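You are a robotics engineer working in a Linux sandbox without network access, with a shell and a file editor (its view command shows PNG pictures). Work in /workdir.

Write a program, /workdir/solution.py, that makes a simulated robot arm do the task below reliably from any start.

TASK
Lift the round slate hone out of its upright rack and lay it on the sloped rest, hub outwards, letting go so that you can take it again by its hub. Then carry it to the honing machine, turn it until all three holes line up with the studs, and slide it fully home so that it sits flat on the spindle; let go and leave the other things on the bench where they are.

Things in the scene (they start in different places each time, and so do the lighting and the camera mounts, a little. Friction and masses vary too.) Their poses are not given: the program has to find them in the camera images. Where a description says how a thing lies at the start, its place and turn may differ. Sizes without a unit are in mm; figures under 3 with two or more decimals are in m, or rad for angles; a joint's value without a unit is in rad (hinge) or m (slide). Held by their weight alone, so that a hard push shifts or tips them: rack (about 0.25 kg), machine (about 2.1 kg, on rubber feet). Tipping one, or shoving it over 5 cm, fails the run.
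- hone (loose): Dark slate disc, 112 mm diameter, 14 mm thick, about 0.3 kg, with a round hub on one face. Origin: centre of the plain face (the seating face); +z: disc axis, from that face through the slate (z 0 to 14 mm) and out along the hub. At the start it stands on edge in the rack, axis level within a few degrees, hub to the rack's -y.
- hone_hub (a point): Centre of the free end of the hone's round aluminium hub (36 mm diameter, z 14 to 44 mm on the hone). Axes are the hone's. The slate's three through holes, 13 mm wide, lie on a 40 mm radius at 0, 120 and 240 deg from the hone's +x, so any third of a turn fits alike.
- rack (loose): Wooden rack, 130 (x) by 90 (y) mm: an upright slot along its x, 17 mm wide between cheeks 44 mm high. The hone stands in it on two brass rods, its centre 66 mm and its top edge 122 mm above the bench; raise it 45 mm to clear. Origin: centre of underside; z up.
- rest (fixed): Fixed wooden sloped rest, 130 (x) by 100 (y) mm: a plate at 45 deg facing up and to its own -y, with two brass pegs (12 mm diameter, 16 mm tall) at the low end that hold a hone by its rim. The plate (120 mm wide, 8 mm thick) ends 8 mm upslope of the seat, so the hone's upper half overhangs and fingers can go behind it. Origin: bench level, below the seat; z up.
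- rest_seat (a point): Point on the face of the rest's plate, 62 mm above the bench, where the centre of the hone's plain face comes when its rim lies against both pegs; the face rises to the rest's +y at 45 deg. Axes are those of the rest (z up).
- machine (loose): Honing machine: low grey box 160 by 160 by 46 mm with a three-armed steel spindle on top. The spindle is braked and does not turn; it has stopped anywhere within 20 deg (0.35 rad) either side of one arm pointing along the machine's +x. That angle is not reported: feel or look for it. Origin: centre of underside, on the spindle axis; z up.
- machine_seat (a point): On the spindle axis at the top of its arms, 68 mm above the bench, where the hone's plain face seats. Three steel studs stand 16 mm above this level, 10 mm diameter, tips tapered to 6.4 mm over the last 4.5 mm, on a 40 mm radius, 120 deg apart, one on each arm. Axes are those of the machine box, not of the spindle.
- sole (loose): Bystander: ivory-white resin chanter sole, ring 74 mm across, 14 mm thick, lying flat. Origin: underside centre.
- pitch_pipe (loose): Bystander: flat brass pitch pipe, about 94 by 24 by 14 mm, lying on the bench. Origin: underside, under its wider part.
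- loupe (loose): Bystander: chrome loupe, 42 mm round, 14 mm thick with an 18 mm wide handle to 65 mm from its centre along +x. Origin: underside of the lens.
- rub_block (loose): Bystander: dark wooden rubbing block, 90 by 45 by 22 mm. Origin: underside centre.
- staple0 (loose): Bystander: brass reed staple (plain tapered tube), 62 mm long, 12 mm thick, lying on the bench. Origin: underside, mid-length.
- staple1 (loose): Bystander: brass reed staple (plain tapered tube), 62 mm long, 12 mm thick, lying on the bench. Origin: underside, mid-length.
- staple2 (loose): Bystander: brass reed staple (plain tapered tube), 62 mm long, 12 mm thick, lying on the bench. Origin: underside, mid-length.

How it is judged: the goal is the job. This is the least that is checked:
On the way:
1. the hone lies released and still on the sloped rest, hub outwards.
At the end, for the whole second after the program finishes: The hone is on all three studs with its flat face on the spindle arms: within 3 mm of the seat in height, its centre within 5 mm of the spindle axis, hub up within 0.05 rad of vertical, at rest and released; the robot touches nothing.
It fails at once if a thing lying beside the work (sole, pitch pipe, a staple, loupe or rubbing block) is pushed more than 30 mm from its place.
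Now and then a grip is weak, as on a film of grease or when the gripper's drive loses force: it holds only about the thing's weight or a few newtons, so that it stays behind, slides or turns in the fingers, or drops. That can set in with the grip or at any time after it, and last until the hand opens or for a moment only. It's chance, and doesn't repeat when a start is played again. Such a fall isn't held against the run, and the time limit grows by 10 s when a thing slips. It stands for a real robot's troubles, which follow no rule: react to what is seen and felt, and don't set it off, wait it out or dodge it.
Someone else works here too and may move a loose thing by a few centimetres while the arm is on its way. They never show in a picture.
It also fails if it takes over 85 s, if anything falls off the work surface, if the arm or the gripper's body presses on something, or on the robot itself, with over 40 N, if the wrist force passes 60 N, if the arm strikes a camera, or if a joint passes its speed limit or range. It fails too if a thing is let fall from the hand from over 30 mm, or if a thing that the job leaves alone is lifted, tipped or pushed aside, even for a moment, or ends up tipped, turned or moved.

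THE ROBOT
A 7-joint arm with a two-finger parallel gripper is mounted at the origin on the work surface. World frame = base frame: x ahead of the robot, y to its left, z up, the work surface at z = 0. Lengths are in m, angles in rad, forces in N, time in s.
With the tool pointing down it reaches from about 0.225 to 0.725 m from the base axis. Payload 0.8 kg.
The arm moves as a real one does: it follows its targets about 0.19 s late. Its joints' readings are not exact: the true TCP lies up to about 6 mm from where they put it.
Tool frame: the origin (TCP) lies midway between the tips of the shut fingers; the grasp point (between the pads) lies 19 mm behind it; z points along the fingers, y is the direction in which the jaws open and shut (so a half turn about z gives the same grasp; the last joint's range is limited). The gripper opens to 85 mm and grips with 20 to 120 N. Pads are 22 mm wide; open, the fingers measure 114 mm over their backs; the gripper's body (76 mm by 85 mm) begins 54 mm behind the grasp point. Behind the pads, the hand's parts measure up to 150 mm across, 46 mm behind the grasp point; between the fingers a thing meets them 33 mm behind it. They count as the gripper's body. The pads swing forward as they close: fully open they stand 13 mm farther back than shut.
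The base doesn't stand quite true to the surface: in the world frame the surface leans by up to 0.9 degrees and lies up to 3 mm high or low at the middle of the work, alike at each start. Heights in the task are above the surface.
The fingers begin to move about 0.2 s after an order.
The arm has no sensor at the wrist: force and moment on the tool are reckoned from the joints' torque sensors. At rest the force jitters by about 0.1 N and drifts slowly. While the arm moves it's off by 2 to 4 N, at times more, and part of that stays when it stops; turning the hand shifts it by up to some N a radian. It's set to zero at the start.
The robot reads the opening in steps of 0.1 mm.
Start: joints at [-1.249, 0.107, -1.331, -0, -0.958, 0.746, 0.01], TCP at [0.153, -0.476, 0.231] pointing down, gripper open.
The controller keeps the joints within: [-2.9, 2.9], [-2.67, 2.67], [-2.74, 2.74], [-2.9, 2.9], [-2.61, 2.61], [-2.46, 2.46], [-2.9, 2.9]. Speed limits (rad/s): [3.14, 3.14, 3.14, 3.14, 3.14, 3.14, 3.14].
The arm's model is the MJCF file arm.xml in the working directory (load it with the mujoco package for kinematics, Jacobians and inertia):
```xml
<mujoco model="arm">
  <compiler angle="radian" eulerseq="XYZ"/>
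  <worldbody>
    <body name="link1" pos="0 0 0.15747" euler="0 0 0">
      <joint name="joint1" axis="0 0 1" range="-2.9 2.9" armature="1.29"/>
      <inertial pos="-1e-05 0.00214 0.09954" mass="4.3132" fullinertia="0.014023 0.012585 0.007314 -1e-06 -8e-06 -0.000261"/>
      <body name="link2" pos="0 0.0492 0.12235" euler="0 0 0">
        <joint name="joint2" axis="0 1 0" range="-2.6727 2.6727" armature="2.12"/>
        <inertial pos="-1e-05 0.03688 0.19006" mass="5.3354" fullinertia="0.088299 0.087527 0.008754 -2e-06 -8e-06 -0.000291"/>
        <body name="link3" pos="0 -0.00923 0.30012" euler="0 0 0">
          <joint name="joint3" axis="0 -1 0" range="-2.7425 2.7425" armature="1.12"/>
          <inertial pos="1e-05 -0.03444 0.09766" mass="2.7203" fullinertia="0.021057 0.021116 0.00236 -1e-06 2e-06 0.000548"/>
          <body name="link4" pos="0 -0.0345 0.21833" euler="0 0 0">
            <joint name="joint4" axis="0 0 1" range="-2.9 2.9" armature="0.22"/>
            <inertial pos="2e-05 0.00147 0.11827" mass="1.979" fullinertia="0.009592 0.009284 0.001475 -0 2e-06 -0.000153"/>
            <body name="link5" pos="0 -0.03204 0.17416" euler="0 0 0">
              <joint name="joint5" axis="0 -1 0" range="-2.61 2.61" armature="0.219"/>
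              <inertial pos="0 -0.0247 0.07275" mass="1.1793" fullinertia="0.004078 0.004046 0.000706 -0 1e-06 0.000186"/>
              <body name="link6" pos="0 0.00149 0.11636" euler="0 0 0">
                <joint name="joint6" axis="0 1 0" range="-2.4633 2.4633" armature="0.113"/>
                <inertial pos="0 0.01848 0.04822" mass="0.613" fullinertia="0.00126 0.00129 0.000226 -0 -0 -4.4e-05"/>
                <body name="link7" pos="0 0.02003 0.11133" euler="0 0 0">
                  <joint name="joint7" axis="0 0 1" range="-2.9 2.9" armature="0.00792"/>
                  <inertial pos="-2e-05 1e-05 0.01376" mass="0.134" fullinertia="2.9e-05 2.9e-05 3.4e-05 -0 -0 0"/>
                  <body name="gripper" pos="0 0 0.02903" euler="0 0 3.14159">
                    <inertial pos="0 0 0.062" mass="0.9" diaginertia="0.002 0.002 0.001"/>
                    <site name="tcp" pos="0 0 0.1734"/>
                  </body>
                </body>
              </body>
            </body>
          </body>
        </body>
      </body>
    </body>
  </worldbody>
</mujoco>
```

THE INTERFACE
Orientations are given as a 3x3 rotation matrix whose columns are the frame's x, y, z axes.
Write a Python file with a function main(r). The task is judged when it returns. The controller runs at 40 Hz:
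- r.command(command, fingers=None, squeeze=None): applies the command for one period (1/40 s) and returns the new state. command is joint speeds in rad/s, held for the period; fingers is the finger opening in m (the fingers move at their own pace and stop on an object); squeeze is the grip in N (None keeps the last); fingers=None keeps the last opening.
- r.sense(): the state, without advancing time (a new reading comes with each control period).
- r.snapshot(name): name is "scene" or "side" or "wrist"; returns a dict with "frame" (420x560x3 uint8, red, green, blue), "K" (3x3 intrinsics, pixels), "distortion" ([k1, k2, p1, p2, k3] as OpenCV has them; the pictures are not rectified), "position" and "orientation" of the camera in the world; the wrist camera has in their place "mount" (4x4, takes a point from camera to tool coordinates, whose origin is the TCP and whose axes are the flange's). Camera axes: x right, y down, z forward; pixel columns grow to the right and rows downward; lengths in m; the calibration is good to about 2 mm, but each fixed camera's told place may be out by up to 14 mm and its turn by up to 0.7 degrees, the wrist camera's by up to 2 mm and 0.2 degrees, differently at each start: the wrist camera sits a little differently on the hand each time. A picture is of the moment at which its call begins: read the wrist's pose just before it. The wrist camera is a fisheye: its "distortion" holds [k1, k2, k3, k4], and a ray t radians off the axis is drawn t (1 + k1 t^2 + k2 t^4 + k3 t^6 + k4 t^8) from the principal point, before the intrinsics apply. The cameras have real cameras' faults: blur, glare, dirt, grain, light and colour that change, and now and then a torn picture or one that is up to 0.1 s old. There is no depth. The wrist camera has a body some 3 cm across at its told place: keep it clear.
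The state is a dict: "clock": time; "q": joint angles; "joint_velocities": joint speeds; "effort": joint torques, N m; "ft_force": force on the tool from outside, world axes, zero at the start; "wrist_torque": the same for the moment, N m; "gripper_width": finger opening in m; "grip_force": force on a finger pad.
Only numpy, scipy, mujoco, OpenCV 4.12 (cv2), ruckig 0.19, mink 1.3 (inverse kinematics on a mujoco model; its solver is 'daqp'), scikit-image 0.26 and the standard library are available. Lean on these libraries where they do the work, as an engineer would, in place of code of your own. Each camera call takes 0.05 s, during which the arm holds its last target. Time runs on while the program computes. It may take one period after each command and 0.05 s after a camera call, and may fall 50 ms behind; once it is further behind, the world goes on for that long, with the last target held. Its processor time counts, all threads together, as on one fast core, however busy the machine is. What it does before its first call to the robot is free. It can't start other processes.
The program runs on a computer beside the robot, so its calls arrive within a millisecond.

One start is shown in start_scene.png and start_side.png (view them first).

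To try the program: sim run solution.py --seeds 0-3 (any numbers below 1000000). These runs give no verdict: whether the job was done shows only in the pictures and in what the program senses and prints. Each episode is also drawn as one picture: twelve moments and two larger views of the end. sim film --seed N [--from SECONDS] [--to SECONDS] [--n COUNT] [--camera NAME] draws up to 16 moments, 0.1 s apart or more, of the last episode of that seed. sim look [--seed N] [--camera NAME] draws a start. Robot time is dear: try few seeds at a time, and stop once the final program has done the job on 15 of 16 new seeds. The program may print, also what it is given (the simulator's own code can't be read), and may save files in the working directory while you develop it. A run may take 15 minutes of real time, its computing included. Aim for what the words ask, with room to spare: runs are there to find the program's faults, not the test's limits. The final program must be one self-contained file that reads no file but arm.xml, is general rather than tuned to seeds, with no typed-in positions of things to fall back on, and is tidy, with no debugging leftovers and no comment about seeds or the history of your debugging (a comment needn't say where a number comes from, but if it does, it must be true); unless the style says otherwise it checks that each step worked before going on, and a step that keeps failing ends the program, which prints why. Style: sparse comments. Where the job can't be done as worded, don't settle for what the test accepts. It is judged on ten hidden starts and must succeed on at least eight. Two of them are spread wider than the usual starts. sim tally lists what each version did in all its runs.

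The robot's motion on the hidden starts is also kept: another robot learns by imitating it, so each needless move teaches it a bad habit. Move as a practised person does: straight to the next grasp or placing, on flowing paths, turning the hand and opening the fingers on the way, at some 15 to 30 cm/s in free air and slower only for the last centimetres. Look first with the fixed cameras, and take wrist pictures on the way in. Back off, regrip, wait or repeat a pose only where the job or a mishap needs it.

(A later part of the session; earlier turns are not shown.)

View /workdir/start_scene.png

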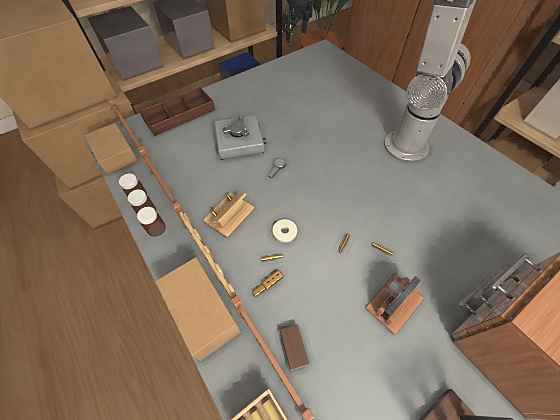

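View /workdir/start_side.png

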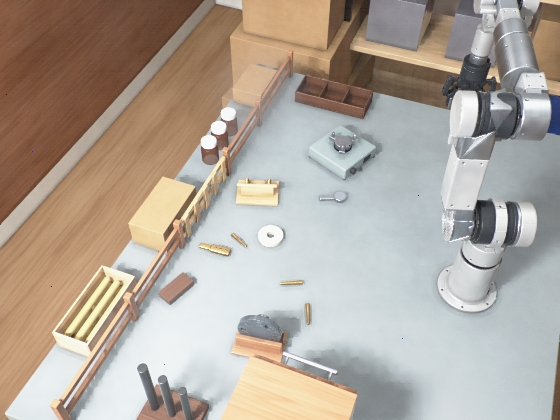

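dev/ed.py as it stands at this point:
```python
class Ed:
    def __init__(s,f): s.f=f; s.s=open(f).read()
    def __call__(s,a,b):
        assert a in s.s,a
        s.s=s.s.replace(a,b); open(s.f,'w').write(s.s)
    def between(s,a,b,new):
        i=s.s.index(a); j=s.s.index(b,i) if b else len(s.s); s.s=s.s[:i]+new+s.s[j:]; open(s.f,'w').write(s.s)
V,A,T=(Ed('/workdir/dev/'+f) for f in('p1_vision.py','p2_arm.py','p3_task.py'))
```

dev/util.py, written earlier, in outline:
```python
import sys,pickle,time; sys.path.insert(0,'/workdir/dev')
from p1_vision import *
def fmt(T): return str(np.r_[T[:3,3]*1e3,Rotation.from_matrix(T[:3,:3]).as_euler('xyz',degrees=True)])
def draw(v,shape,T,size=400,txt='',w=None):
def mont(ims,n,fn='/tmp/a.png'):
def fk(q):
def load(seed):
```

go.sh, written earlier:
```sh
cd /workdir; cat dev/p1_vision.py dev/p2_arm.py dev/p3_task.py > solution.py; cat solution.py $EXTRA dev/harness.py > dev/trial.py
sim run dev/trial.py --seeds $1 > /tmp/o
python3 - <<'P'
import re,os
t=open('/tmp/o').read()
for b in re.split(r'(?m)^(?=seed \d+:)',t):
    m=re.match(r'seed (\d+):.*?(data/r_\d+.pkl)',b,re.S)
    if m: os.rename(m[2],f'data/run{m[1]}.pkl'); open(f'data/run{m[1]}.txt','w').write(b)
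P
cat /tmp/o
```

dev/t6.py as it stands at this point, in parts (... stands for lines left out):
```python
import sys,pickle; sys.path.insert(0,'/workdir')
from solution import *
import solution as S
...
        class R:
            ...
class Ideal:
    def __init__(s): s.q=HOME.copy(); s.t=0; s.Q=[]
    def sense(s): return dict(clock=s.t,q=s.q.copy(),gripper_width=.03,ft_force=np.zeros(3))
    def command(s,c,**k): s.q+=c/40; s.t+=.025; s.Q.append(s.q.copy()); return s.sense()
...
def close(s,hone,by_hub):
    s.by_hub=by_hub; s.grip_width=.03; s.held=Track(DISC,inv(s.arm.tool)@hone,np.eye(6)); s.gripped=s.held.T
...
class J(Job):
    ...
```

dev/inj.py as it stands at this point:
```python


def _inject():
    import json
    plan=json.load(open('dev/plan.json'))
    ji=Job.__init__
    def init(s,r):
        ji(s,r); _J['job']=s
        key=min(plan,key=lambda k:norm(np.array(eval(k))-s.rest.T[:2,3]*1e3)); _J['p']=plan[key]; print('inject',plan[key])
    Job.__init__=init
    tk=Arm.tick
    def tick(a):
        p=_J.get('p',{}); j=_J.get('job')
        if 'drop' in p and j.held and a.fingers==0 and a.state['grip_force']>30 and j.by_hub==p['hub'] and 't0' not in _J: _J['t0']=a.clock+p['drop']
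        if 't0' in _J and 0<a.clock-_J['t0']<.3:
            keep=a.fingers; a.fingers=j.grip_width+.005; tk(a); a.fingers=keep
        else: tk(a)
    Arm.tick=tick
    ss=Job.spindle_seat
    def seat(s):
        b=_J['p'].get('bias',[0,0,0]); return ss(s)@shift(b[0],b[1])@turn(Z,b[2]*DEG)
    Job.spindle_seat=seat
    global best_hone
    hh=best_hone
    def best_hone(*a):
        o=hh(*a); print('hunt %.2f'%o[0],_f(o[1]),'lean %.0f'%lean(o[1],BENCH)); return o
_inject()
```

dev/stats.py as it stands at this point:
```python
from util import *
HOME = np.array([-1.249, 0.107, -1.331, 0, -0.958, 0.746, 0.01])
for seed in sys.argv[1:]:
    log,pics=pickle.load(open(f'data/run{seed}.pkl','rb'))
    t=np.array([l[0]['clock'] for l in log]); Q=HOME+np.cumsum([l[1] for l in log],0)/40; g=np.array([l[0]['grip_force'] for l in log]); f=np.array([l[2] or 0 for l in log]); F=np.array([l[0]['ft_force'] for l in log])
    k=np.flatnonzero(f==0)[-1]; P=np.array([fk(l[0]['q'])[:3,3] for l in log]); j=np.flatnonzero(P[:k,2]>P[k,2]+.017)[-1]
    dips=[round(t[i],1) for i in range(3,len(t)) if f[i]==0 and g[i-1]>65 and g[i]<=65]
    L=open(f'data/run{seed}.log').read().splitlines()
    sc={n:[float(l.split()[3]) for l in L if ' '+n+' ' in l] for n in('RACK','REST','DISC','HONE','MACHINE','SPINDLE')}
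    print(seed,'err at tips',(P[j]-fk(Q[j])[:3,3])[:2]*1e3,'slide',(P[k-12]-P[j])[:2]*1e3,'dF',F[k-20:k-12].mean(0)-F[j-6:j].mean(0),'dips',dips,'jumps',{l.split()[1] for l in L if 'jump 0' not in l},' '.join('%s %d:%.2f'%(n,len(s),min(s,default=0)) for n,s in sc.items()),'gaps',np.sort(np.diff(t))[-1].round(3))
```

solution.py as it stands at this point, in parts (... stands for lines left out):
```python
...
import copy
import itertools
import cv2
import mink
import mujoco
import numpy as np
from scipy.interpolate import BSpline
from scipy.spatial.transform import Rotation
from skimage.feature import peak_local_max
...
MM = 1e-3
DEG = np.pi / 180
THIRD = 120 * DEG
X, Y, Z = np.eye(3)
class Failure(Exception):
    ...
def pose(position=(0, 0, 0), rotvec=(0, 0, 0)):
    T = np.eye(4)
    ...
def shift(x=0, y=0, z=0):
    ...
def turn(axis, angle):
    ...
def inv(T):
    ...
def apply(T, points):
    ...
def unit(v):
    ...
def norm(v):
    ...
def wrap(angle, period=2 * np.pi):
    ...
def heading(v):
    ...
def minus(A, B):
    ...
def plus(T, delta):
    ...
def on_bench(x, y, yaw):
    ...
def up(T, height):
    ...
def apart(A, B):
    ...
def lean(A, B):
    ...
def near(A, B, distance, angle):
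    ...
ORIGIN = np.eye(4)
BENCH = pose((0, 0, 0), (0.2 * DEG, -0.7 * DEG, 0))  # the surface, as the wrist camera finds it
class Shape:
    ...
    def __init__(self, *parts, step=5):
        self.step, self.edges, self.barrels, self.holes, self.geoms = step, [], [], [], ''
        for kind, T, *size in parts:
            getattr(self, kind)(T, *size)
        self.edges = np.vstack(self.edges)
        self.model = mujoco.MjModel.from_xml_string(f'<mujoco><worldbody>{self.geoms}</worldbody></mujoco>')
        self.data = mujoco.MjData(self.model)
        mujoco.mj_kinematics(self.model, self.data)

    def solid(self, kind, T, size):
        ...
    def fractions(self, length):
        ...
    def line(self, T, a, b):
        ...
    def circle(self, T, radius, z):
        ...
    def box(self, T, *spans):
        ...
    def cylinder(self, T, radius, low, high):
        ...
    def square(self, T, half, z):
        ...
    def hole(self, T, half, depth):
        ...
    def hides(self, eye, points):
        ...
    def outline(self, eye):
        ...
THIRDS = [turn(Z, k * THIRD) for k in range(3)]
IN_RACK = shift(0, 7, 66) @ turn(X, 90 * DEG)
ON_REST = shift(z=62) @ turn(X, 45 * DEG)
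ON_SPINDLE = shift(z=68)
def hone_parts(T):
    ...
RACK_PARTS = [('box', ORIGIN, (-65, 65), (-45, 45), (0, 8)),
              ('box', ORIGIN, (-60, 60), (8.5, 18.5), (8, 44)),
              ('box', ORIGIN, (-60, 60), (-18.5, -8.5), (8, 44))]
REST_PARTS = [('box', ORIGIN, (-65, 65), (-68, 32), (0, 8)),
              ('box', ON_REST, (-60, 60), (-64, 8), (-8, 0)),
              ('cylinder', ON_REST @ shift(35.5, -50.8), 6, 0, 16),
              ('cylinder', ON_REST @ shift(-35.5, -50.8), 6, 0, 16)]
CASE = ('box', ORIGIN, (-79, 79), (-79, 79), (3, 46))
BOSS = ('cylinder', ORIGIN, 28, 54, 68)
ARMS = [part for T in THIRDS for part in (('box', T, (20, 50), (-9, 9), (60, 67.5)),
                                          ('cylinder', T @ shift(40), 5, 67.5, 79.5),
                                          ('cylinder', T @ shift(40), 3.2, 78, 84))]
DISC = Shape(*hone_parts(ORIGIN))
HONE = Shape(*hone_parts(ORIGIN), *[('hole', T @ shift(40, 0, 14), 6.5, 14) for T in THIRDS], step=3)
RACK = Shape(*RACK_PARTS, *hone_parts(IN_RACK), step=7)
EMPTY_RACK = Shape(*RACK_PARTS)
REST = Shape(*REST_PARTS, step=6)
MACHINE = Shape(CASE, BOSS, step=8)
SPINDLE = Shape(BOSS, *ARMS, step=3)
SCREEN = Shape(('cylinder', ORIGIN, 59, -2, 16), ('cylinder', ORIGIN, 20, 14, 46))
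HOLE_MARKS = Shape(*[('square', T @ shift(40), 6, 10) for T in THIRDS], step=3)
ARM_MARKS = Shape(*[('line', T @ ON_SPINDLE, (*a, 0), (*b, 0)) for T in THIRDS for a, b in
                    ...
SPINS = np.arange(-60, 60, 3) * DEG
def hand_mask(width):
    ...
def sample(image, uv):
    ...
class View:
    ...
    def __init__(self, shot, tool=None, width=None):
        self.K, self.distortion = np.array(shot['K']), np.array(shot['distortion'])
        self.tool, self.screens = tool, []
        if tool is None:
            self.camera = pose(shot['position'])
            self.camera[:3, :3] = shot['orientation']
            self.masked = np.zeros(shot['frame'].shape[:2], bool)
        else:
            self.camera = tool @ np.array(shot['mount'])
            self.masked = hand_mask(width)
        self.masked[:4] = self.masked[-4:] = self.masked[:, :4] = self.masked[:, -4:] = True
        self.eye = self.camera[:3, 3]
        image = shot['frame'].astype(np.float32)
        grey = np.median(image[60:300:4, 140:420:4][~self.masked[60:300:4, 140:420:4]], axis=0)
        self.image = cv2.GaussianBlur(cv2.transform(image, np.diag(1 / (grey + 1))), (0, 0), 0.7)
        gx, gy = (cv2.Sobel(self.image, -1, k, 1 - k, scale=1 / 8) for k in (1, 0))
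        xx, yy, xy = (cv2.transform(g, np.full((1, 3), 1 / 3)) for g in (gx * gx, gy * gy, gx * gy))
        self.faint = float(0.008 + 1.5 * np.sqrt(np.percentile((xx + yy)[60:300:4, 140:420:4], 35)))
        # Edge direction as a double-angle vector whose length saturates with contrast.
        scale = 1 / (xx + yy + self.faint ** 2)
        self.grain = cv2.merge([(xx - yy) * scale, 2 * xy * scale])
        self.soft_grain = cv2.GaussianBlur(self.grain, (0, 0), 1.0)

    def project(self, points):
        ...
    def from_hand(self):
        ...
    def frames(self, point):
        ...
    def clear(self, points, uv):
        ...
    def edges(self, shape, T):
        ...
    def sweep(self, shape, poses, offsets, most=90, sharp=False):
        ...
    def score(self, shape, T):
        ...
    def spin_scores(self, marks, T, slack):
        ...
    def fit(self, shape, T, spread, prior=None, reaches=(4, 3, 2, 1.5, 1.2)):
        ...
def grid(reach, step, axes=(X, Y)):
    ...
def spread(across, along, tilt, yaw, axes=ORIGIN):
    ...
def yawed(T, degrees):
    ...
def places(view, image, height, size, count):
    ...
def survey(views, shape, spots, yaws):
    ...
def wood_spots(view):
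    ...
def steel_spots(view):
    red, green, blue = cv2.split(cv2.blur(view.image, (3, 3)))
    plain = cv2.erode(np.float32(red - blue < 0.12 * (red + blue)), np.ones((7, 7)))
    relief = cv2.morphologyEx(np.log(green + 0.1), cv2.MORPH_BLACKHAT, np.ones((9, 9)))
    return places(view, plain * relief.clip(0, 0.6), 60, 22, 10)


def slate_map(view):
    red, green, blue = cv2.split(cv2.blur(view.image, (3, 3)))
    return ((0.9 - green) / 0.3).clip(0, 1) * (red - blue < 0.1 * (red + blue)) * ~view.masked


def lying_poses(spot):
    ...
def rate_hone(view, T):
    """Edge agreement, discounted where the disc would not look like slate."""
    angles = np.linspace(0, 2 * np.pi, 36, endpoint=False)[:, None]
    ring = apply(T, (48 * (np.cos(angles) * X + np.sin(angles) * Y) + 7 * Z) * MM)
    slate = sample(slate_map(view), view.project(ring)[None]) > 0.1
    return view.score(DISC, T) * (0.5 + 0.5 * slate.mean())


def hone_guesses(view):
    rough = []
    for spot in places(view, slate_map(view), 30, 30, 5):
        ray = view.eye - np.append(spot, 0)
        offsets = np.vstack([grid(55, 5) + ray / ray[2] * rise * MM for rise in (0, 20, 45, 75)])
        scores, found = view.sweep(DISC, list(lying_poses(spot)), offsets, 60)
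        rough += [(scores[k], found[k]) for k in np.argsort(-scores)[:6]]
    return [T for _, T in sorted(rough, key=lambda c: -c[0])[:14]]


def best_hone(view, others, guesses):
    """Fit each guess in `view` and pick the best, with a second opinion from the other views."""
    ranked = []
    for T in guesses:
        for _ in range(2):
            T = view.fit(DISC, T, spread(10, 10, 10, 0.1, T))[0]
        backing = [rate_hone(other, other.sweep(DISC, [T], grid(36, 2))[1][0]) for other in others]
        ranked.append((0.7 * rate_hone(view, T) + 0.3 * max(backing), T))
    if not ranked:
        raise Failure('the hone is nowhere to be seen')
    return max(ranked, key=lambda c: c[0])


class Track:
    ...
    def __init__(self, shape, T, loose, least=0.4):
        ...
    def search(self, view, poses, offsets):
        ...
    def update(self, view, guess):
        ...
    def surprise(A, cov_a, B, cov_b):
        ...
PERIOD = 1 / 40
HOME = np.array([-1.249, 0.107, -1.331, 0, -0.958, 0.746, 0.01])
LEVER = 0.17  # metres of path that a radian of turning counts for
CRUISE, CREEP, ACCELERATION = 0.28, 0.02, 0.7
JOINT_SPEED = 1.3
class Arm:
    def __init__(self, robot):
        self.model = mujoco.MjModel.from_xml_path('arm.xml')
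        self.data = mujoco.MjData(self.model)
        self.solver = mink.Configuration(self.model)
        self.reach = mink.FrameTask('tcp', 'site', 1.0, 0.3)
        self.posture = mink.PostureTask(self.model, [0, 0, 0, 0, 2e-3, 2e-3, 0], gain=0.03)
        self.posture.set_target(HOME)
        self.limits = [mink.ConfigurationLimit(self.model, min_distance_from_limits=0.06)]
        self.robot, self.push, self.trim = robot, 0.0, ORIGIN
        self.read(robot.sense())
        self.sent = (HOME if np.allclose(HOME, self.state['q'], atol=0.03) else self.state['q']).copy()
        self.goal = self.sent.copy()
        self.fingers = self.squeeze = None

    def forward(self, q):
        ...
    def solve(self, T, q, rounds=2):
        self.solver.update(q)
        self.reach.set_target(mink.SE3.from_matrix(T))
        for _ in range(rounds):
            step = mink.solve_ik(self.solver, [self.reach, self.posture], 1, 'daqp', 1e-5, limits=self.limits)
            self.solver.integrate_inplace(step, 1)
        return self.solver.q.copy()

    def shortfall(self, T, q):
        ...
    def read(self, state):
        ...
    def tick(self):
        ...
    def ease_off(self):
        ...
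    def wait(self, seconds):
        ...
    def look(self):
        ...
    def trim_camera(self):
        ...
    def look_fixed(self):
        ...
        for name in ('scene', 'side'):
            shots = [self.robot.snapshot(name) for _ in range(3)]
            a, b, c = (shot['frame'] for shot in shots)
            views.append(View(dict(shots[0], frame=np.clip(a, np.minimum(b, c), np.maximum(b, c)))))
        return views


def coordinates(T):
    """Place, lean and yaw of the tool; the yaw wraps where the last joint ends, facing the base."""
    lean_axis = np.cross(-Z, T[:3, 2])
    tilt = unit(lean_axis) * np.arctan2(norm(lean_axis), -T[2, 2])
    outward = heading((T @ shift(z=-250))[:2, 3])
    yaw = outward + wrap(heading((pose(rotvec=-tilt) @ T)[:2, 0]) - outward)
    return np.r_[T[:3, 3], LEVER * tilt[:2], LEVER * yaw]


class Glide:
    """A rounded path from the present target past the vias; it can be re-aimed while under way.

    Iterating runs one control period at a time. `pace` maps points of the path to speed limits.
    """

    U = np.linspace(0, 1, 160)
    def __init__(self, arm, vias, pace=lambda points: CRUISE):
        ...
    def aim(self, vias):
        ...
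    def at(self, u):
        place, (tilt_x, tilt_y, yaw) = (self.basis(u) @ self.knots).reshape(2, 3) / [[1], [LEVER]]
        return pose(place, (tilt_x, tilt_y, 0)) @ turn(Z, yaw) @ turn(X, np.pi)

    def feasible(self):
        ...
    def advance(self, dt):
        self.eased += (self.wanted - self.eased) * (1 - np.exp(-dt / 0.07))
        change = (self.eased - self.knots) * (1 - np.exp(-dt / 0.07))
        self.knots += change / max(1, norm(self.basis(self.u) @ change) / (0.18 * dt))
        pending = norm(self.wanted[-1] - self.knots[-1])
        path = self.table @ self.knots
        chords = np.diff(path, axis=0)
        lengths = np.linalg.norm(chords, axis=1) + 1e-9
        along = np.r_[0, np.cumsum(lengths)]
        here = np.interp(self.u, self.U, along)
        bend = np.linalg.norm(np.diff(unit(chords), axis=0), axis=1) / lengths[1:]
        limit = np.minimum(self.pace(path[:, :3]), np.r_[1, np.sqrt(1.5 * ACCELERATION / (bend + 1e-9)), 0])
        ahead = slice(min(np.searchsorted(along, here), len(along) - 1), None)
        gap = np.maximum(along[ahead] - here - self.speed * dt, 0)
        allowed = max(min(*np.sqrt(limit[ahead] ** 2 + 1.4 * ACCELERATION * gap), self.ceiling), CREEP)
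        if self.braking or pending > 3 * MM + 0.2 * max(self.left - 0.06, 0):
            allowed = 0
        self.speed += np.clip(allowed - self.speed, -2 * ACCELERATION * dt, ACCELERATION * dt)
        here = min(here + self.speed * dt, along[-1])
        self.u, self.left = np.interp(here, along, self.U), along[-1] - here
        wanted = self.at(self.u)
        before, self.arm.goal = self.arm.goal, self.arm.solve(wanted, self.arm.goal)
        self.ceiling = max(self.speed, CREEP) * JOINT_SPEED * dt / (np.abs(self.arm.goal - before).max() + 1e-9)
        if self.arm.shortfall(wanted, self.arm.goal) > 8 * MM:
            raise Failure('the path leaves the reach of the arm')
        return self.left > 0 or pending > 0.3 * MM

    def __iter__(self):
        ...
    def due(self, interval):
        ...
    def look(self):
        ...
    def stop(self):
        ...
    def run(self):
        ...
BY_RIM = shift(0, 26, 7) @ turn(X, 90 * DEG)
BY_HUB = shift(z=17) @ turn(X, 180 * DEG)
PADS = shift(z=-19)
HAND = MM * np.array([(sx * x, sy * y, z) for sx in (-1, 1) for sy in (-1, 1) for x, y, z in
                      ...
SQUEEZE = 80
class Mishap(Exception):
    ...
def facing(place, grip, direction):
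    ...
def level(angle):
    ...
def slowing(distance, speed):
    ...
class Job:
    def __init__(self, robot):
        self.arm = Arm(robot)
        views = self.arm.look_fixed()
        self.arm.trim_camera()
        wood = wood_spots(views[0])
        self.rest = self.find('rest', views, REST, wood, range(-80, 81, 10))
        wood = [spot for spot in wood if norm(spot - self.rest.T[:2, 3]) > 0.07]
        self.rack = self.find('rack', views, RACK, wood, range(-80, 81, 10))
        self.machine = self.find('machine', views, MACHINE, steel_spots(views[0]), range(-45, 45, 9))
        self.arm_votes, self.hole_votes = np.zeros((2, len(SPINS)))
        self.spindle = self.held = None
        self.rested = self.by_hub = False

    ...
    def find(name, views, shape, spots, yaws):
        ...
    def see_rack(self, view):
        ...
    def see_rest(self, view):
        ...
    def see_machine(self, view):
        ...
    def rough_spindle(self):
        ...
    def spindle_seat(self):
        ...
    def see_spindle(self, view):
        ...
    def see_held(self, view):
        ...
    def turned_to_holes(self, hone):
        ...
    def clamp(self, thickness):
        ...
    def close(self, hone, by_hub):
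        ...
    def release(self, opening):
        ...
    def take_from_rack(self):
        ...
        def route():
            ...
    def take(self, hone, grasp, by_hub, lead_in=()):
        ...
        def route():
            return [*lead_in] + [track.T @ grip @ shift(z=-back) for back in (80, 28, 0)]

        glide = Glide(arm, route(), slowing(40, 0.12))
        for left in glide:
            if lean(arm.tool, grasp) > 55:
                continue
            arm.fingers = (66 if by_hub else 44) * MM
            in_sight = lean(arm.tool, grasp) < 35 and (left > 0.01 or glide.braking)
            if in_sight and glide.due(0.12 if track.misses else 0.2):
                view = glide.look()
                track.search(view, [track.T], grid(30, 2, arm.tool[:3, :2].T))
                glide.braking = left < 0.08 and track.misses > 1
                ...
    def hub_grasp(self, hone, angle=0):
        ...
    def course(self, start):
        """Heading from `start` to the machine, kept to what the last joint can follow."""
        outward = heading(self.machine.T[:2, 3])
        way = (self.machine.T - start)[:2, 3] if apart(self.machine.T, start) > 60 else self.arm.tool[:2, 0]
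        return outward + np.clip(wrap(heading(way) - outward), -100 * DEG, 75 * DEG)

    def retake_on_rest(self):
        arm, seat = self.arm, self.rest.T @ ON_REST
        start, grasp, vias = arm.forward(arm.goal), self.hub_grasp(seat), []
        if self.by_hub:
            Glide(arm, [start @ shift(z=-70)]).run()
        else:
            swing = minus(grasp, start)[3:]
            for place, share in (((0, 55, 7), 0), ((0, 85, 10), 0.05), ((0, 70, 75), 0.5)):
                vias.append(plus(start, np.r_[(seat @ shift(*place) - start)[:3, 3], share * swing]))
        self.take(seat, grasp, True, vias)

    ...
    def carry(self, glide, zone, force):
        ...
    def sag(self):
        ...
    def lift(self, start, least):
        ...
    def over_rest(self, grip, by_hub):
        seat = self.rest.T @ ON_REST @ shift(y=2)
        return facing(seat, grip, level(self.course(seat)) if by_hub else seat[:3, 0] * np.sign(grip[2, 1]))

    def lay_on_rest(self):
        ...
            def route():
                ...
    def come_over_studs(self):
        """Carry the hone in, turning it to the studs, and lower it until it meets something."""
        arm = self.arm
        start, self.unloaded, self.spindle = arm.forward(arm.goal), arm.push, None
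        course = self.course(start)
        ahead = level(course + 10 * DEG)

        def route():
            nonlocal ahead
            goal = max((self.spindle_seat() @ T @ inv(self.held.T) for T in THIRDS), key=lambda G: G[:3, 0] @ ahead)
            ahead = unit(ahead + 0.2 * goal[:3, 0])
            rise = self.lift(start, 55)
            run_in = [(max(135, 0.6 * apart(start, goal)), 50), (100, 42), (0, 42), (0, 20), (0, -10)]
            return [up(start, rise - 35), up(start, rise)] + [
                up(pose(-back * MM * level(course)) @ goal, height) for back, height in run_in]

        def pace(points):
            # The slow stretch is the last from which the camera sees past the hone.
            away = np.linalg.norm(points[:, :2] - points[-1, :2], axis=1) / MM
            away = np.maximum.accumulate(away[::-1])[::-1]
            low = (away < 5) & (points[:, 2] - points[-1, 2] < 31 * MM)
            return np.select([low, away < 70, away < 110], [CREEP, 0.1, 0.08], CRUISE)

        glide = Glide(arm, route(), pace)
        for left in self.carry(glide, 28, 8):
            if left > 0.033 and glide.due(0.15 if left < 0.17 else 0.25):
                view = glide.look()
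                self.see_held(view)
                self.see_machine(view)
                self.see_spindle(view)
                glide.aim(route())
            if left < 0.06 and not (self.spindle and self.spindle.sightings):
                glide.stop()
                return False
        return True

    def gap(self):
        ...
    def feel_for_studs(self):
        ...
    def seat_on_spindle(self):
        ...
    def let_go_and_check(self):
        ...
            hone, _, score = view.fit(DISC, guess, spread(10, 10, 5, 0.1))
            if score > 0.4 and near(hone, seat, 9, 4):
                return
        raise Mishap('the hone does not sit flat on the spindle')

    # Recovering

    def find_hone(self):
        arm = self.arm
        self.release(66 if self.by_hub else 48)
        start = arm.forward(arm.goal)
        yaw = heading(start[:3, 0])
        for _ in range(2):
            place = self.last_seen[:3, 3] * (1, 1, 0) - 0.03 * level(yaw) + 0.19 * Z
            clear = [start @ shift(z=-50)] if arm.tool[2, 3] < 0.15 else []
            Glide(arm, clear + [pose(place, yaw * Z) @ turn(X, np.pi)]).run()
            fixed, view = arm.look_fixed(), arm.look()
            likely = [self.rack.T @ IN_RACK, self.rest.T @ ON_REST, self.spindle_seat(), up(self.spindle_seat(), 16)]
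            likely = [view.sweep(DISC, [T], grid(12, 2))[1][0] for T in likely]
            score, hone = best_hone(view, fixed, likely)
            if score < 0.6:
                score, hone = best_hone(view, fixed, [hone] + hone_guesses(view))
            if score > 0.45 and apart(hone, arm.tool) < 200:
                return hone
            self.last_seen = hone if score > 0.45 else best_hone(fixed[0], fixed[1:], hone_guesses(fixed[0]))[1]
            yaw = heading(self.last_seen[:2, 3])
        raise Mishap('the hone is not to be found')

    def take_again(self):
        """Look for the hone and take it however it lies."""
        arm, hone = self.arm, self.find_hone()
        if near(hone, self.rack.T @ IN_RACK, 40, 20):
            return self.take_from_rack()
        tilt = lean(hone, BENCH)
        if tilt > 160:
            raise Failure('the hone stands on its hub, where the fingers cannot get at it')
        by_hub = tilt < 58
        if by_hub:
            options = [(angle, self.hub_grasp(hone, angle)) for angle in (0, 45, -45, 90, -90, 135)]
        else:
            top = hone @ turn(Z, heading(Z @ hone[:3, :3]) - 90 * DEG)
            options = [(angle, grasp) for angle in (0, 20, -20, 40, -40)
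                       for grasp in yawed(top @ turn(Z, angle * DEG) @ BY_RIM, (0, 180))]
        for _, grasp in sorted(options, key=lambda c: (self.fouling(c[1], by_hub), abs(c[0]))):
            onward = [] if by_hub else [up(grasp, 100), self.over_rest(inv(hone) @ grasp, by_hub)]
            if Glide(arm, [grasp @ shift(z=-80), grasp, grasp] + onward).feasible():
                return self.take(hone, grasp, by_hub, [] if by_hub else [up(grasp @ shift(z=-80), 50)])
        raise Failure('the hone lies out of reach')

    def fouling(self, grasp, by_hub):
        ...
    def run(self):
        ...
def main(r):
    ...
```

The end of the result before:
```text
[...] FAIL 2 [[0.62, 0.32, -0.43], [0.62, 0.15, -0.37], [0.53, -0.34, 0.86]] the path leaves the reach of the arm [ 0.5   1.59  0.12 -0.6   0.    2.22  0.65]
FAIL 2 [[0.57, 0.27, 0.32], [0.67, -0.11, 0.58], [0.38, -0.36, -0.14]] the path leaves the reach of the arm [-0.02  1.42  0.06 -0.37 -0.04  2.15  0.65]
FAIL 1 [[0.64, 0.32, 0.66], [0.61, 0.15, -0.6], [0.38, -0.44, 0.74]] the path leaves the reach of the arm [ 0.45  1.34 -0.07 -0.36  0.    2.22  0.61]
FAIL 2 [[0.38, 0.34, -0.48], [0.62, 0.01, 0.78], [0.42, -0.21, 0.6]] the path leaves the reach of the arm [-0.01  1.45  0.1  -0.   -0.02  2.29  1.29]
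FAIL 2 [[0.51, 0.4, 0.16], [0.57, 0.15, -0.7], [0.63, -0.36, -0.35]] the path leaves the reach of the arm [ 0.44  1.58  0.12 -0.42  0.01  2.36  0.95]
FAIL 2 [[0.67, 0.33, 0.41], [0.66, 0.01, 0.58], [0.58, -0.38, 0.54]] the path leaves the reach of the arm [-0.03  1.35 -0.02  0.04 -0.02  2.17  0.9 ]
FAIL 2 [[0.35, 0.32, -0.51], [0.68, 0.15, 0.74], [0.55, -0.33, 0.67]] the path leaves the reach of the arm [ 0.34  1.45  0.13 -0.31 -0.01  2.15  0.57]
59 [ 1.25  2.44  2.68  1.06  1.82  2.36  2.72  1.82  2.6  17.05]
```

```bash
cd /workdir; export OMP_NUM_THREADS=1 OPENBLAS_NUM_THREADS=1
PYTHONPATH=dev python3 - <<'E'
from ed import *
A("def coordinates(T):",'''def stretch(T):
    """From the shoulder to the sixth joint."""
    return (T @ shift(z=-314))[:3, 3] - 0.28 * Z


def within_reach(T):
    """Lean the hand towards the base where the arm would otherwise be drawn straight."""
    excess = max(0, norm(stretch(T)) - 0.78)
    axis = np.cross(T[:3, 2], unit(stretch(T)))
    angle = (excess - 0.018 * np.tanh(excess / 0.018)) / (0.314 * max(norm(axis), 0.3))
    return plus(T, np.r_[0, 0, 0, unit(axis) * min(angle, 25 * DEG)])


def coordinates(T):''')
A("return pose(place, (tilt_x, tilt_y, 0)) @ turn(Z, yaw) @ turn(X, np.pi)","return pose(place, (tilt_x, tilt_y, 0)) @ turn(Z, yaw) @ turn(X, np.pi)")
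A("        self.reach.set_target(mink.SE3.from_matrix(T))","        self.reach.set_target(mink.SE3.from_matrix(T))")
A("        wanted = self.at(self.u)\n","        wanted = self.at(self.u)\n")
A("        return pose(place, (tilt_x, tilt_y, 0)) @ turn(Z, yaw) @ turn(X, np.pi)","        T = pose(place, (tilt_x, tilt_y, 0)) @ turn(Z, yaw) @ turn(X, np.pi)\n        return plus(T, min(1, 8 * u) * minus(within_reach(T), T))")
A("        self.data = mujoco.MjData(self.model)\n","        self.model.jnt_range[[2, 4], 1] = -0.04  # the elbows never bend backwards\n        self.data = mujoco.MjData(self.model)\n")
A("[0, 0, 0, 0, 2e-3, 2e-3, 0]","[0, 0, 1e-3, 0, 2e-3, 1e-3, 0]")
T("""        return facing(seat, grip, level(self.course(seat)) if by_hub else seat[:3, 0] * np.sign(grip[2, 1]))
""","""        if by_hub:
            return facing(seat, grip, level(self.course(seat)))
        # Where the rest is far off, the hand stands round the rim on the side of the base.
        far = np.interp(norm(stretch(seat @ BY_RIM)), (0.73, 0.82), (0, 25 * DEG))
        way = seat @ turn(Z, far * np.sign(seat[:2, 0] @ seat[:2, 3]))
        return facing(seat, grip, way[:3, 0] * np.sign(grip[2, 1]))
""")
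T("""            swing = minus(grasp, start)[3:]
""","""            swing, side = minus(grasp, start)[3:], facing(seat, turn(Z, -90 * DEG) @ turn(Z, 90 * DEG), -start[:3, 2])
""")
T("facing(seat, turn(Z, -90 * DEG) @ turn(Z, 90 * DEG), -start[:3, 2])","facing(seat, ORIGIN, -start[:3, 2])")
T.between("            swing, side =","        self.take(seat, grasp",'''            side, first, last = facing(seat, ORIGIN, -start[:3, 2]), coordinates(start), coordinates(grasp)
            for out, over, share in ((55, 7, 0), (85, 10, 0.05), (70, 75, 0.5)):
                attitude = (first + share * (last - first))[3:]
                vias.append(from_coordinates(np.r_[(side @ shift(out, 0, over))[:3, 3], attitude]))
''')
A.between("        place, (tilt_x","        return plus(T, min(1","        T = from_coordinates(self.basis(u) @ self.knots)\n")
A("class Glide:",'''def from_coordinates(values):
    tilt_x, tilt_y, yaw = values[3:] / LEVER
    return pose(values[:3], (tilt_x, tilt_y, 0)) @ turn(Z, yaw) @ turn(X, np.pi)


class Glide:''')
T.between("        ahead = level(course + 10","            rise = self.lift(start, 55)",'''        ahead = chosen = level(course + 12 * DEG)

        def route():
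            nonlocal chosen
            options = [self.spindle_seat() @ T @ inv(self.held.T) for T in THIRDS]
            goal = max(options, key=lambda T: T[:3, 0] @ (ahead + 0.25 * chosen))
            chosen = goal[:3, 0]
''')
T("-100 * DEG, 75 * DEG","-95 * DEG, 70 * DEG")
E
cat dev/p1_vision.py dev/p2_arm.py dev/p3_task.py > solution.py
sed -i 's/^    s.by_hub=by_hub; s.grip_width/    if by_hub and lean(s.arm.tool,hone)<179: print("hub lean",round(180-lean(s.arm.tool,hone),1),np.round(P[1],2))\n&/' dev/t6.py; python3 dev/t6.py | tail -n +2
echo '{"535,16":{"drop":0.35,"hub":false},"497,-28":{"drop":0.03,"hub":false},"540,32":{"drop":0.3,"hub":true},"627,-10":{"drop":2.2,"hub":true}}' > dev/plan.json
EXTRA=dev/inj.py bash dev/go.sh 4-7 | grep -v -E "data/r_|printed"
```

```text
hub lean 12.4 [ 0.67 -0.11  0.58]
hub lean 1.5 [0.62 0.01 0.78]
hub lean 2.6 [0.66 0.01 0.58]
hub lean 7.8 [0.68 0.15 0.74]
59 [ 1.25  1.41  2.67  0.96  1.19  1.78  2.63 -0.1   1.5  16.43]
seed 4: ran (39.77 s, 4.69 s of it while the program computed)
  peaks (forces smoothed over 0.04 s; joint_speed as a share of its limit): {'wrist_N': 11.89, 'joint_speed': 0.45}
    inject {'drop': 0.35, 'hub': False}
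    6.8 s: the hone slipped out of the fingers
    6.8 release 130.8 237.7 -110.7 41.5 -26.0 -20.4 False
    hunt 0.36 545.1 18.8 70.0 43.8 -0.8 21.0 lean 44
    hunt 0.47 523.7 -401.8 0.6 0.4 -5.4 -0.1 lean 5
    hunt 0.23 522.2 -300.4 68.3 3.9 1.6 9.8 lean 4
    hunt 0.47 587.5 499.2 33.1 13.6 10.5 146.8 lean 17
    12.5 s: the hone is not to be found
    12.5 release -181.3 -176.9 319.3 62.2 -36.4 -48.7 False
    hunt 0.33 524.9 -295.2 92.3 19.8 18.8 12.7 lean 28
    hunt 0.44 595.5 553.8 93.7 107.0 -0.7 0.2 lean 107
    hunt 0.55 509.0 192.8 48.8 150.9 4.9 157.2 lean 151
    hunt 0.22 527.1 -285.8 74.1 2.2 -0.2 9.7 lean 2
    hunt 0.87 519.3 191.9 50.5 141.7 7.6 154.7 lean 142
    29.6 release 1.3 3.4 0.4 -0.1 -0.2 -11.9 True
    37.4 release 0.8 -1.0 0.8 -0.2 -0.1 0.0 True
    The hone sits on the spindle.
seed 5: ran (22.17 s, 0.32 s of it while the program computed)
  peaks (forces smoothed over 0.04 s; joint_speed as a share of its limit): {'wrist_N': 9.61, 'joint_speed': 0.43}
    inject {'drop': 0.03, 'hub': False}
    6.5 s: the hone slipped out of the fingers
    6.5 release -25.9 356.2 -259.6 46.6 4.1 4.2 False
    hunt 0.73 533.2 416.5 71.2 91.3 -0.7 -2.8 lean 91
    12.6 release 0.5 1.8 0.1 -0.2 -0.3 -0.0 True
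    19.8 release 1.3 -1.1 1.8 -0.2 -0.2 -0.1 True
    The hone sits on the spindle.
seed 6: ran (23.17 s, 0.32 s of it while the program computed)
  peaks (forces smoothed over 0.04 s; joint_speed as a share of its limit): {'wrist_N': 13.5, 'joint_speed': 0.4}
    inject {'drop': 0.3, 'hub': True}
    8.3 release 0.3 0.2 -0.4 -0.3 -0.4 -0.1 True
    12.8 s: the hone slipped out of the fingers
    12.8 release -11.9 -17.0 96.6 -22.6 2.1 5.9 False
    hunt 0.72 534.5 31.3 69.1 44.1 -1.3 -8.1 lean 44
    20.8 release 1.3 -1.1 2.6 -0.2 -0.2 -0.0 True
    The hone sits on the spindle.
seed 7: ran (25.47 s, 1.18 s of it while the program computed)
  peaks (forces smoothed over 0.04 s; joint_speed as a share of its limit): {'wrist_N': 12.15, 'joint_speed': 0.42}
    inject {'drop': 2.2, 'hub': True}
    8.2 release 2.0 5.9 1.9 -0.1 -0.2 0.2 True
    14.7 s: the hone slipped out of the fingers
    14.7 release 2.1 -0.4 30.0 -0.2 -0.1 -0.0 False
    hunt 0.23 580.0 -260.8 71.4 2.0 -12.1 23.7 lean 12
    hunt 0.76 567.6 -147.5 32.1 27.7 -5.3 -163.8 lean 28
    23.1 release 1.5 -1.6 2.3 0.3 -0.1 -120.0 True
    The hone sits on the spindle.
seed 4 drawn, picture: /workdir/pics/film_38_4.png
seed 5 drawn, picture: /workdir/pics/film_38_5.png
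seed 6 drawn, picture: /workdir/pics/film_38_6.png
seed 7 drawn, picture: /workdir/pics/film_38_7.png
4 run
```

```bash
cd /workdir; export OMP_NUM_THREADS=1 OPENBLAS_NUM_THREADS=1; cat > dev/t7.py <<'E'
from util import *
log,pics=pickle.load(open('data/run4.pkl','rb')); ims=[]
for i,(n,s,c) in enumerate(pics):
    if n=='wrist' and pics[i-1][0]=='side' and i>7:
        v=View(c,fk(s['q']),s['gripper_width']); m=slate_map(v); sp=places(v,m,30,30,5); print(s['clock'],sp*1e3)
        ims+=[c['frame'][...,::-1],cv2.cvtColor((m*255).astype(np.uint8),cv2.COLOR_GRAY2BGR),pics[i-4][2]['frame'][...,::-1]]
mont(ims,3)
E
python3 dev/t7.py; sim tally | tail -2
```

View /tmp/a.png

```text
8.125 [[ 526.  182.]
 [ 430. -582.]
 [ 526. -382.]
 [ 570.  558.]
 [ 574. -170.]]
12.5083 [[ 522.  250.]
 [ 542. -410.]
 [ 590.  546.]
 [ 670. -130.]
 [ 714.  254.]]
17.4417 [[ 346.  354.]
 [ 234.  334.]
 [ 546.  186.]
 [ 534. -406.]
 [ 586.  562.]]
21.3833 [[ 522.  186.]
 [ 466. -170.]
 [ 362.  438.]
 [ 350.  342.]
 [ 202.  438.]]
version 8, dev/trial.py: 4 runs, on seeds 4-7; peak wrist force 14 N, highest fall 21 mm, largest shift of a thing to be left alone 6 mm
The program as it stands hasn't run.
```

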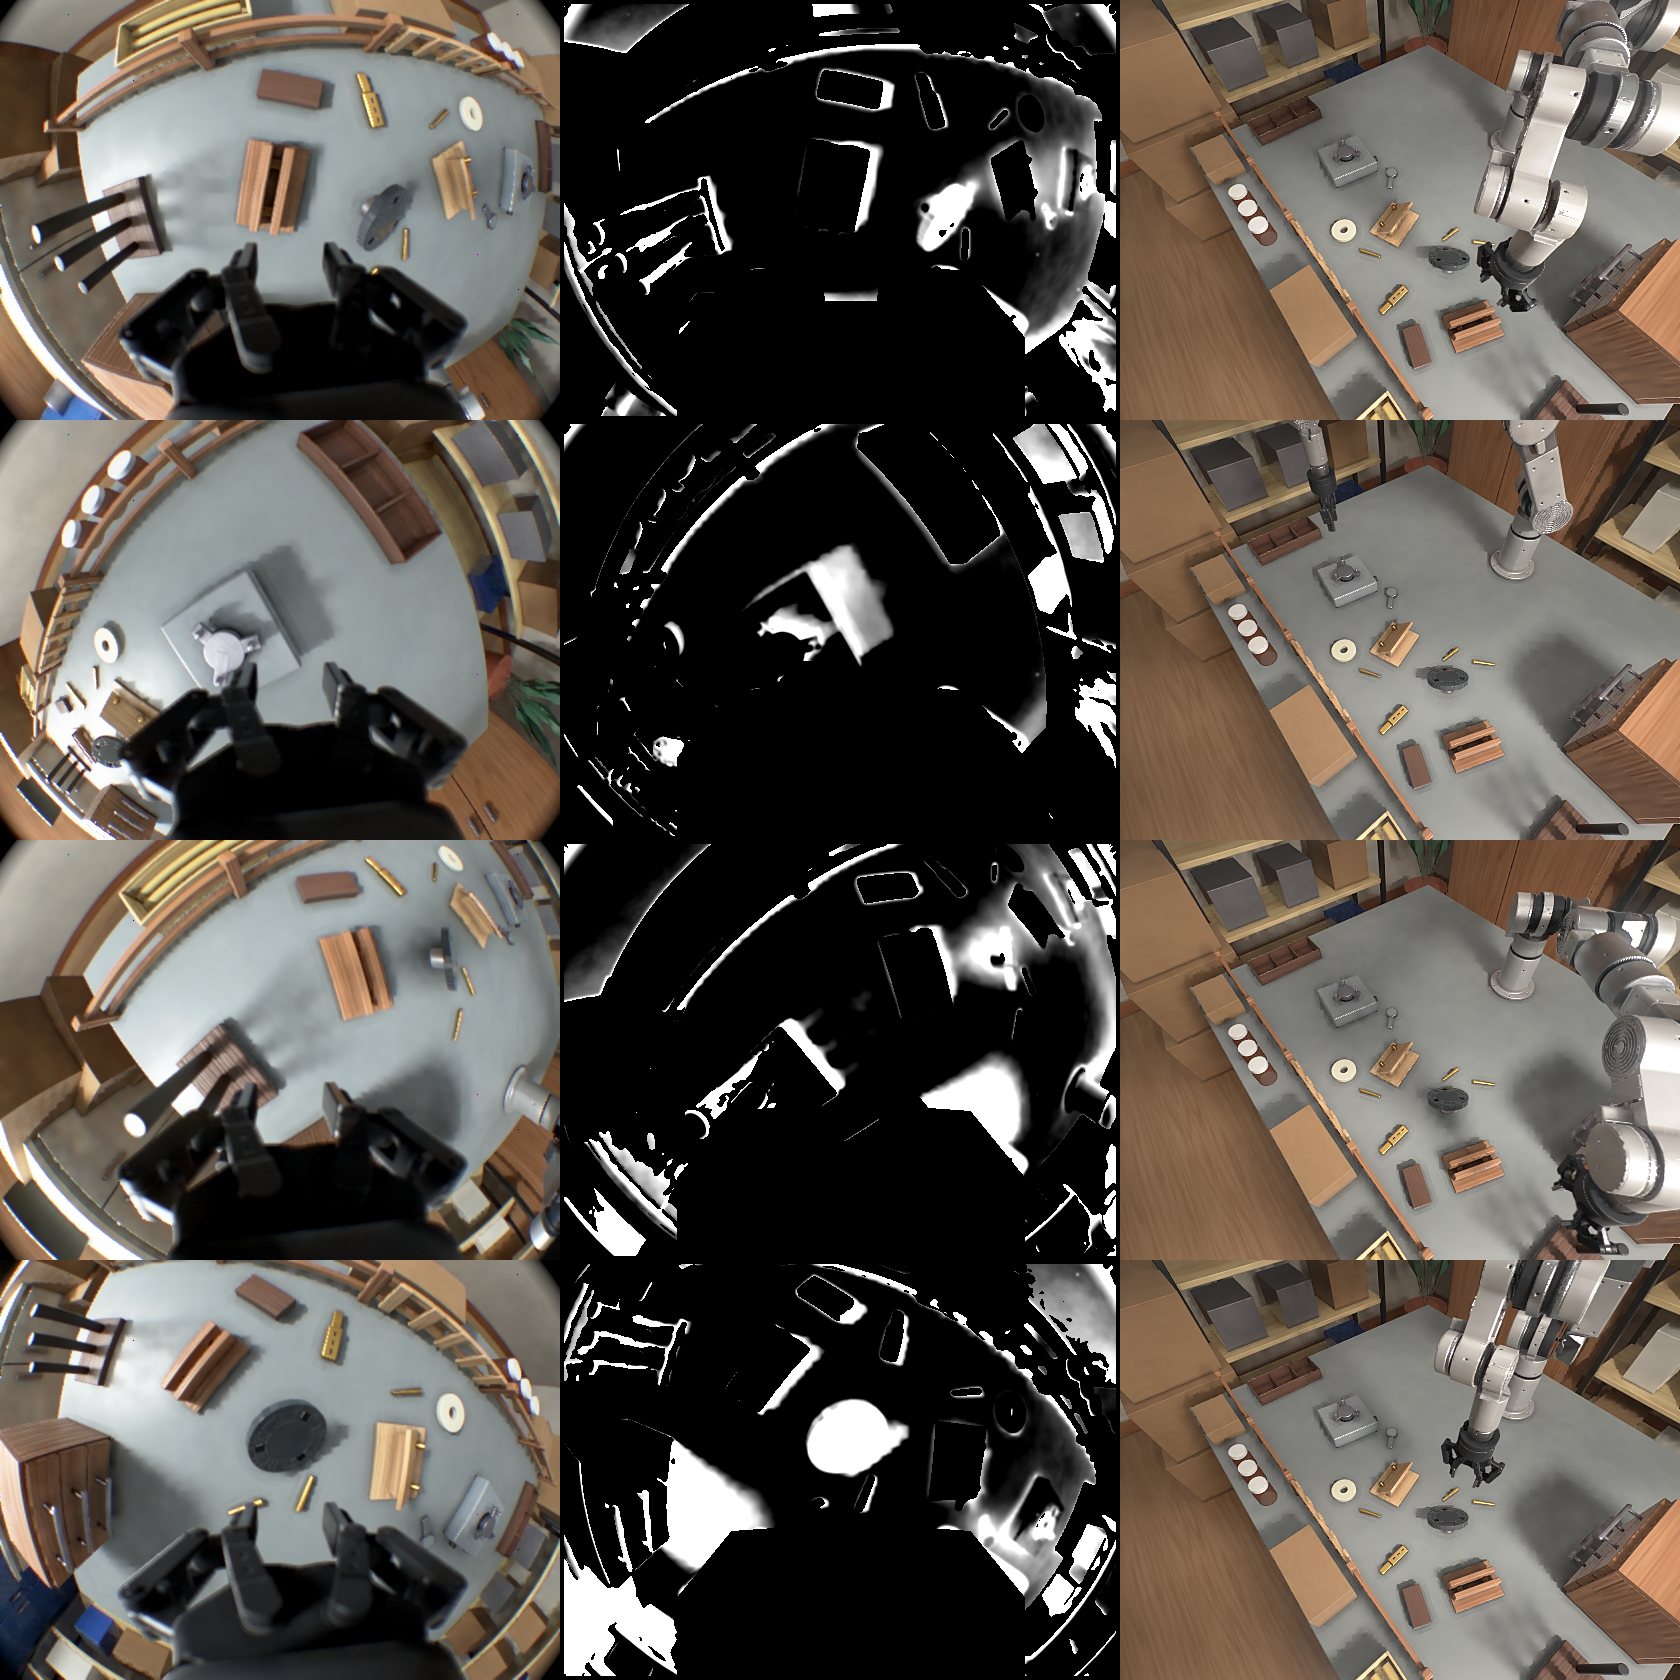

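```bash
cd /workdir; export OMP_NUM_THREADS=1 OPENBLAS_NUM_THREADS=1
PYTHONPATH=dev python3 - <<'E'
from ed import *
V("self.tool, self.screens = tool, []","self.tool, self.screens, self.changed = tool, [], True")
V("* ~view.masked\n","* (view.changed & ~view.masked)\n")
V("def slate_map(view):",'''def difference(view, earlier):
    now, then = (np.log(cv2.blur(v.image, (5, 5)) + 0.2) for v in (view, earlier))
    change = now - then
    return np.abs(change - cv2.blur(change, (151, 151))).max(2) > 0.15


def slate_map(view):''')
V.between("def hone_guesses","def best_hone",'''def hone_guesses(view, centre, reach):
    guesses = []
    spots = [spot for spot in places(view, slate_map(view), 30, 30, 12) if norm(spot - centre) < reach]
    for spot in spots[:4]:
        ray = view.eye - np.append(spot, 0)
        offsets = np.vstack([grid(55, 4) + ray / ray[2] * rise * MM for rise in (0, 20, 45, 75)])
        scores, found = view.sweep(DISC, list(lying_poses(spot)), offsets, 60)
        guesses += [found[k] for k in np.argsort(-scores)[:5]]
    return guesses


''')
T.between("    def find_hone","    def take_again",'''    def still_view(self):
        """A wrist picture taken once nothing in it rolls or rocks any more."""
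        arm = self.arm
        arm.wait(0.25)
        view = arm.look()
        for _ in range(15):
            arm.wait(0.2)
            view, before = arm.look(), view
            if np.sum((difference(view, before) & ~view.masked)[40:, 80:480]) < 40:
                break
        return view

    def find_hone(self):
        arm = self.arm
        self.release(66 if self.by_hub else 48)
        things = np.array([track.T[:2, 3] for track in (self.rack, self.rest, self.machine)])
        likely = [self.rack.T @ IN_RACK, self.rest.T @ ON_REST, self.spindle_seat(), up(self.spindle_seat(), 16)]
        for _ in range(2):
            start = arm.forward(arm.goal)
            yaw = coordinates(start)[5] / LEVER
            spot = np.clip(self.last_seen[:2, 3], things.min(0) - (0.1, 0), things.max(0) + (0.03, 0))
            above = pose(np.append(spot, 0.19) - 0.03 * level(yaw), yaw * Z) @ turn(X, np.pi)
            Glide(arm, [start @ shift(z=-50), above] if start[2, 3] < 0.15 else [above]).run()
            view, fixed = self.still_view(), arm.look_fixed()
            score, hone = best_hone(view, fixed, [view.sweep(DISC, [T], grid(12, 2))[1][0] for T in likely])
            if score < 0.6:
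                for now, first in zip(fixed, self.first_views):
                    now.changed = difference(now, first)
                score, hone = best_hone(view, fixed, [hone] + hone_guesses(view, spot, 0.28))
            if score > 0.48:
                return hone
            self.last_seen = best_hone(fixed[0], fixed[1:], [hone] + hone_guesses(fixed[0], spot, 0.8))[1]
        raise Mishap('the hone is not to be found')

''')
V("    if not ranked:\n        raise Failure('the hone is nowhere to be seen')\n","")
T("        views = self.arm.look_fixed()\n        self.arm.trim","        views = self.first_views = self.arm.look_fixed()\n        self.arm.trim")
T("""                track.search(view, [track.T], grid(30, 2, arm.tool[:3, :2].T))
""","""                rolled = [plus(track.T, np.r_[0, 0, 0, Z * angle * DEG]) for angle in (-10, 0, 10)]
                track.search(view, [track.T] if by_hub else rolled, grid(30, 2, arm.tool[:3, :2].T))
""")
E
cat > dev/t7.py <<'E'
from util import *
for seed in (4,7):
  log,pics=pickle.load(open(f'data/run{seed}.pkl','rb')); first=[View(pics[k][2]) for k in(0,3)]
  for i,(n,s,c) in enumerate(pics):
    if n=='wrist' and pics[i-1][0]=='side' and i>7:
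        v=View(c,fk(s['q']),s['gripper_width']); fx=[View(pics[k][2]) for k in(i-4,i-1)]
        for a,b in zip(fx,first): a.changed=difference(a,b)
        t=time.process_time(); r=best_hone(v,fx,[ORIGIN]+hone_guesses(v,v.tool[:2,3],.28)); print(seed,s['clock'],'wrist %.2f'%r[0],fmt(r[1]),round(time.process_time()-t,1),end='')
        r=best_hone(fx[0],fx[1:],hone_guesses(fx[0],v.tool[:2,3],.8)); print(' fixed %.2f'%r[0],fmt(r[1]))
E
python3 dev/t7.py
echo '{"508,-89":{"drop":0.5,"hub":false},"419,95":{"drop":1.6,"hub":false},"420,139":{"drop":0.9,"hub":false},"500,-97":{"drop":3.0,"hub":true}}' > dev/plan.json
EXTRA=dev/inj.py bash dev/go.sh 8-11 | grep -v -E "data/r_|printed"
```

```text
4 8.125 wrist 0.52 [516.2 197.4  48.  145.8   1.  119.4] 0.8 fixed 0.74 [502.3 190.6  49.6 143.8  10.5 152.6]
4 12.5083 wrist 0.44 [ 536.2 -390.5  104.5   91.9   -0.7   -8.3] 0.9 fixed 0.71 [506.9 188.4  54.  144.7   7.9 154.6]
4 17.4417 wrist 0.44 [589.4 559.5  76.8 107.1  -0.8   0.2] 0.8 fixed 0.54 [508.3 192.5  47.2 151.    4.8 157.3]
4 21.3833 wrist 0.87 [519.  192.8  50.6 141.6   7.6 154.6] 0.5 fixed 0.72 [506.5 188.1  52.8 144.6   7.7 154.8]
7 16.1333 wrist 0.76 [ 569.1 -147.5   32.2   27.7   -5.2 -163.8] 1.0 fixed 0.71 [ 548.  -145.6   18.4   27.2    6.8  163.8]
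seed 8: ran (24.32 s, 0.32 s of it while the program computed)
  peaks (forces smoothed over 0.04 s; joint_speed as a share of its limit): {'wrist_N': 9.75, 'joint_speed': 0.45}; upsets: ['machine was moved 16 mm at 19.4 s']
    inject {'drop': 0.5, 'hub': False}
    7.0 s: the hone slipped out of the fingers
    7.0 release -125.2 268.8 -145.4 34.2 17.5 11.3 False
    hunt 0.66 540.9 373.8 78.0 91.8 -0.8 1.1 lean 92
    14.5 release 1.3 -0.1 -1.9 -0.1 -0.3 0.1 True
    21.9 release 1.6 -0.7 1.7 -0.1 -0.3 -0.1 True
    The hone sits on the spindle.
seed 9: ran (12.47 s, 1.14 s of it while the program computed)
  peaks (forces smoothed over 0.04 s; joint_speed as a share of its limit): {'wrist_N': 5.06, 'joint_speed': 0.36}
    inject {'drop': 1.6, 'hub': False}
    8.0 s: the hone slipped out of the fingers
    8.0 release 4.8 34.2 27.5 0.6 -1.0 -0.7 False
    hunt 0.24 577.6 -332.0 91.4 -3.0 -8.6 25.0 lean 8
    hunt 0.76 434.9 186.7 48.5 -174.8 2.2 0.1 lean 174
    Stopped: the hone stands on its hub, where the fingers cannot get at it.
seed 10: ran (29.61 s, 1.33 s of it while the program computed)
  peaks (forces smoothed over 0.04 s; joint_speed as a share of its limit): {'wrist_N': 10.52, 'joint_speed': 0.45}
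    inject {'drop': 0.9, 'hub': False}
    7.2 s: the hone slipped out of the fingers
    7.2 release 38.3 75.3 36.5 8.6 -4.6 -0.6 False
    hunt 0.23 553.9 -301.1 82.6 -3.9 0.3 9.5 lean 4
    hunt 0.72 521.5 192.6 50.1 144.6 1.9 -41.6 lean 144
    17.7 release -0.3 -2.7 -1.9 -0.3 -0.2 -43.2 False
    27.2 release 1.2 -1.4 0.8 -0.3 -0.2 -0.1 True
    The hone sits on the spindle.
seed 11: ran (26.65 s, 0.33 s of it while the program computed)
  peaks (forces smoothed over 0.04 s; joint_speed as a share of its limit): {'wrist_N': 10.96, 'joint_speed': 0.39}
    inject {'drop': 3.0, 'hub': True}
    9.0 release 0.8 1.6 -1.4 -0.1 -0.1 0.0 True
    24.2 release 1.0 -1.9 0.8 -0.3 -0.2 -0.0 True
    The hone sits on the spindle.
seed 8 drawn, picture: /workdir/pics/film_42_8.png
seed 9 drawn, picture: /workdir/pics/film_42_9.png
seed 10 drawn, picture: /workdir/pics/film_42_10.png
seed 11 drawn, picture: /workdir/pics/film_42_11.png
4 run
```

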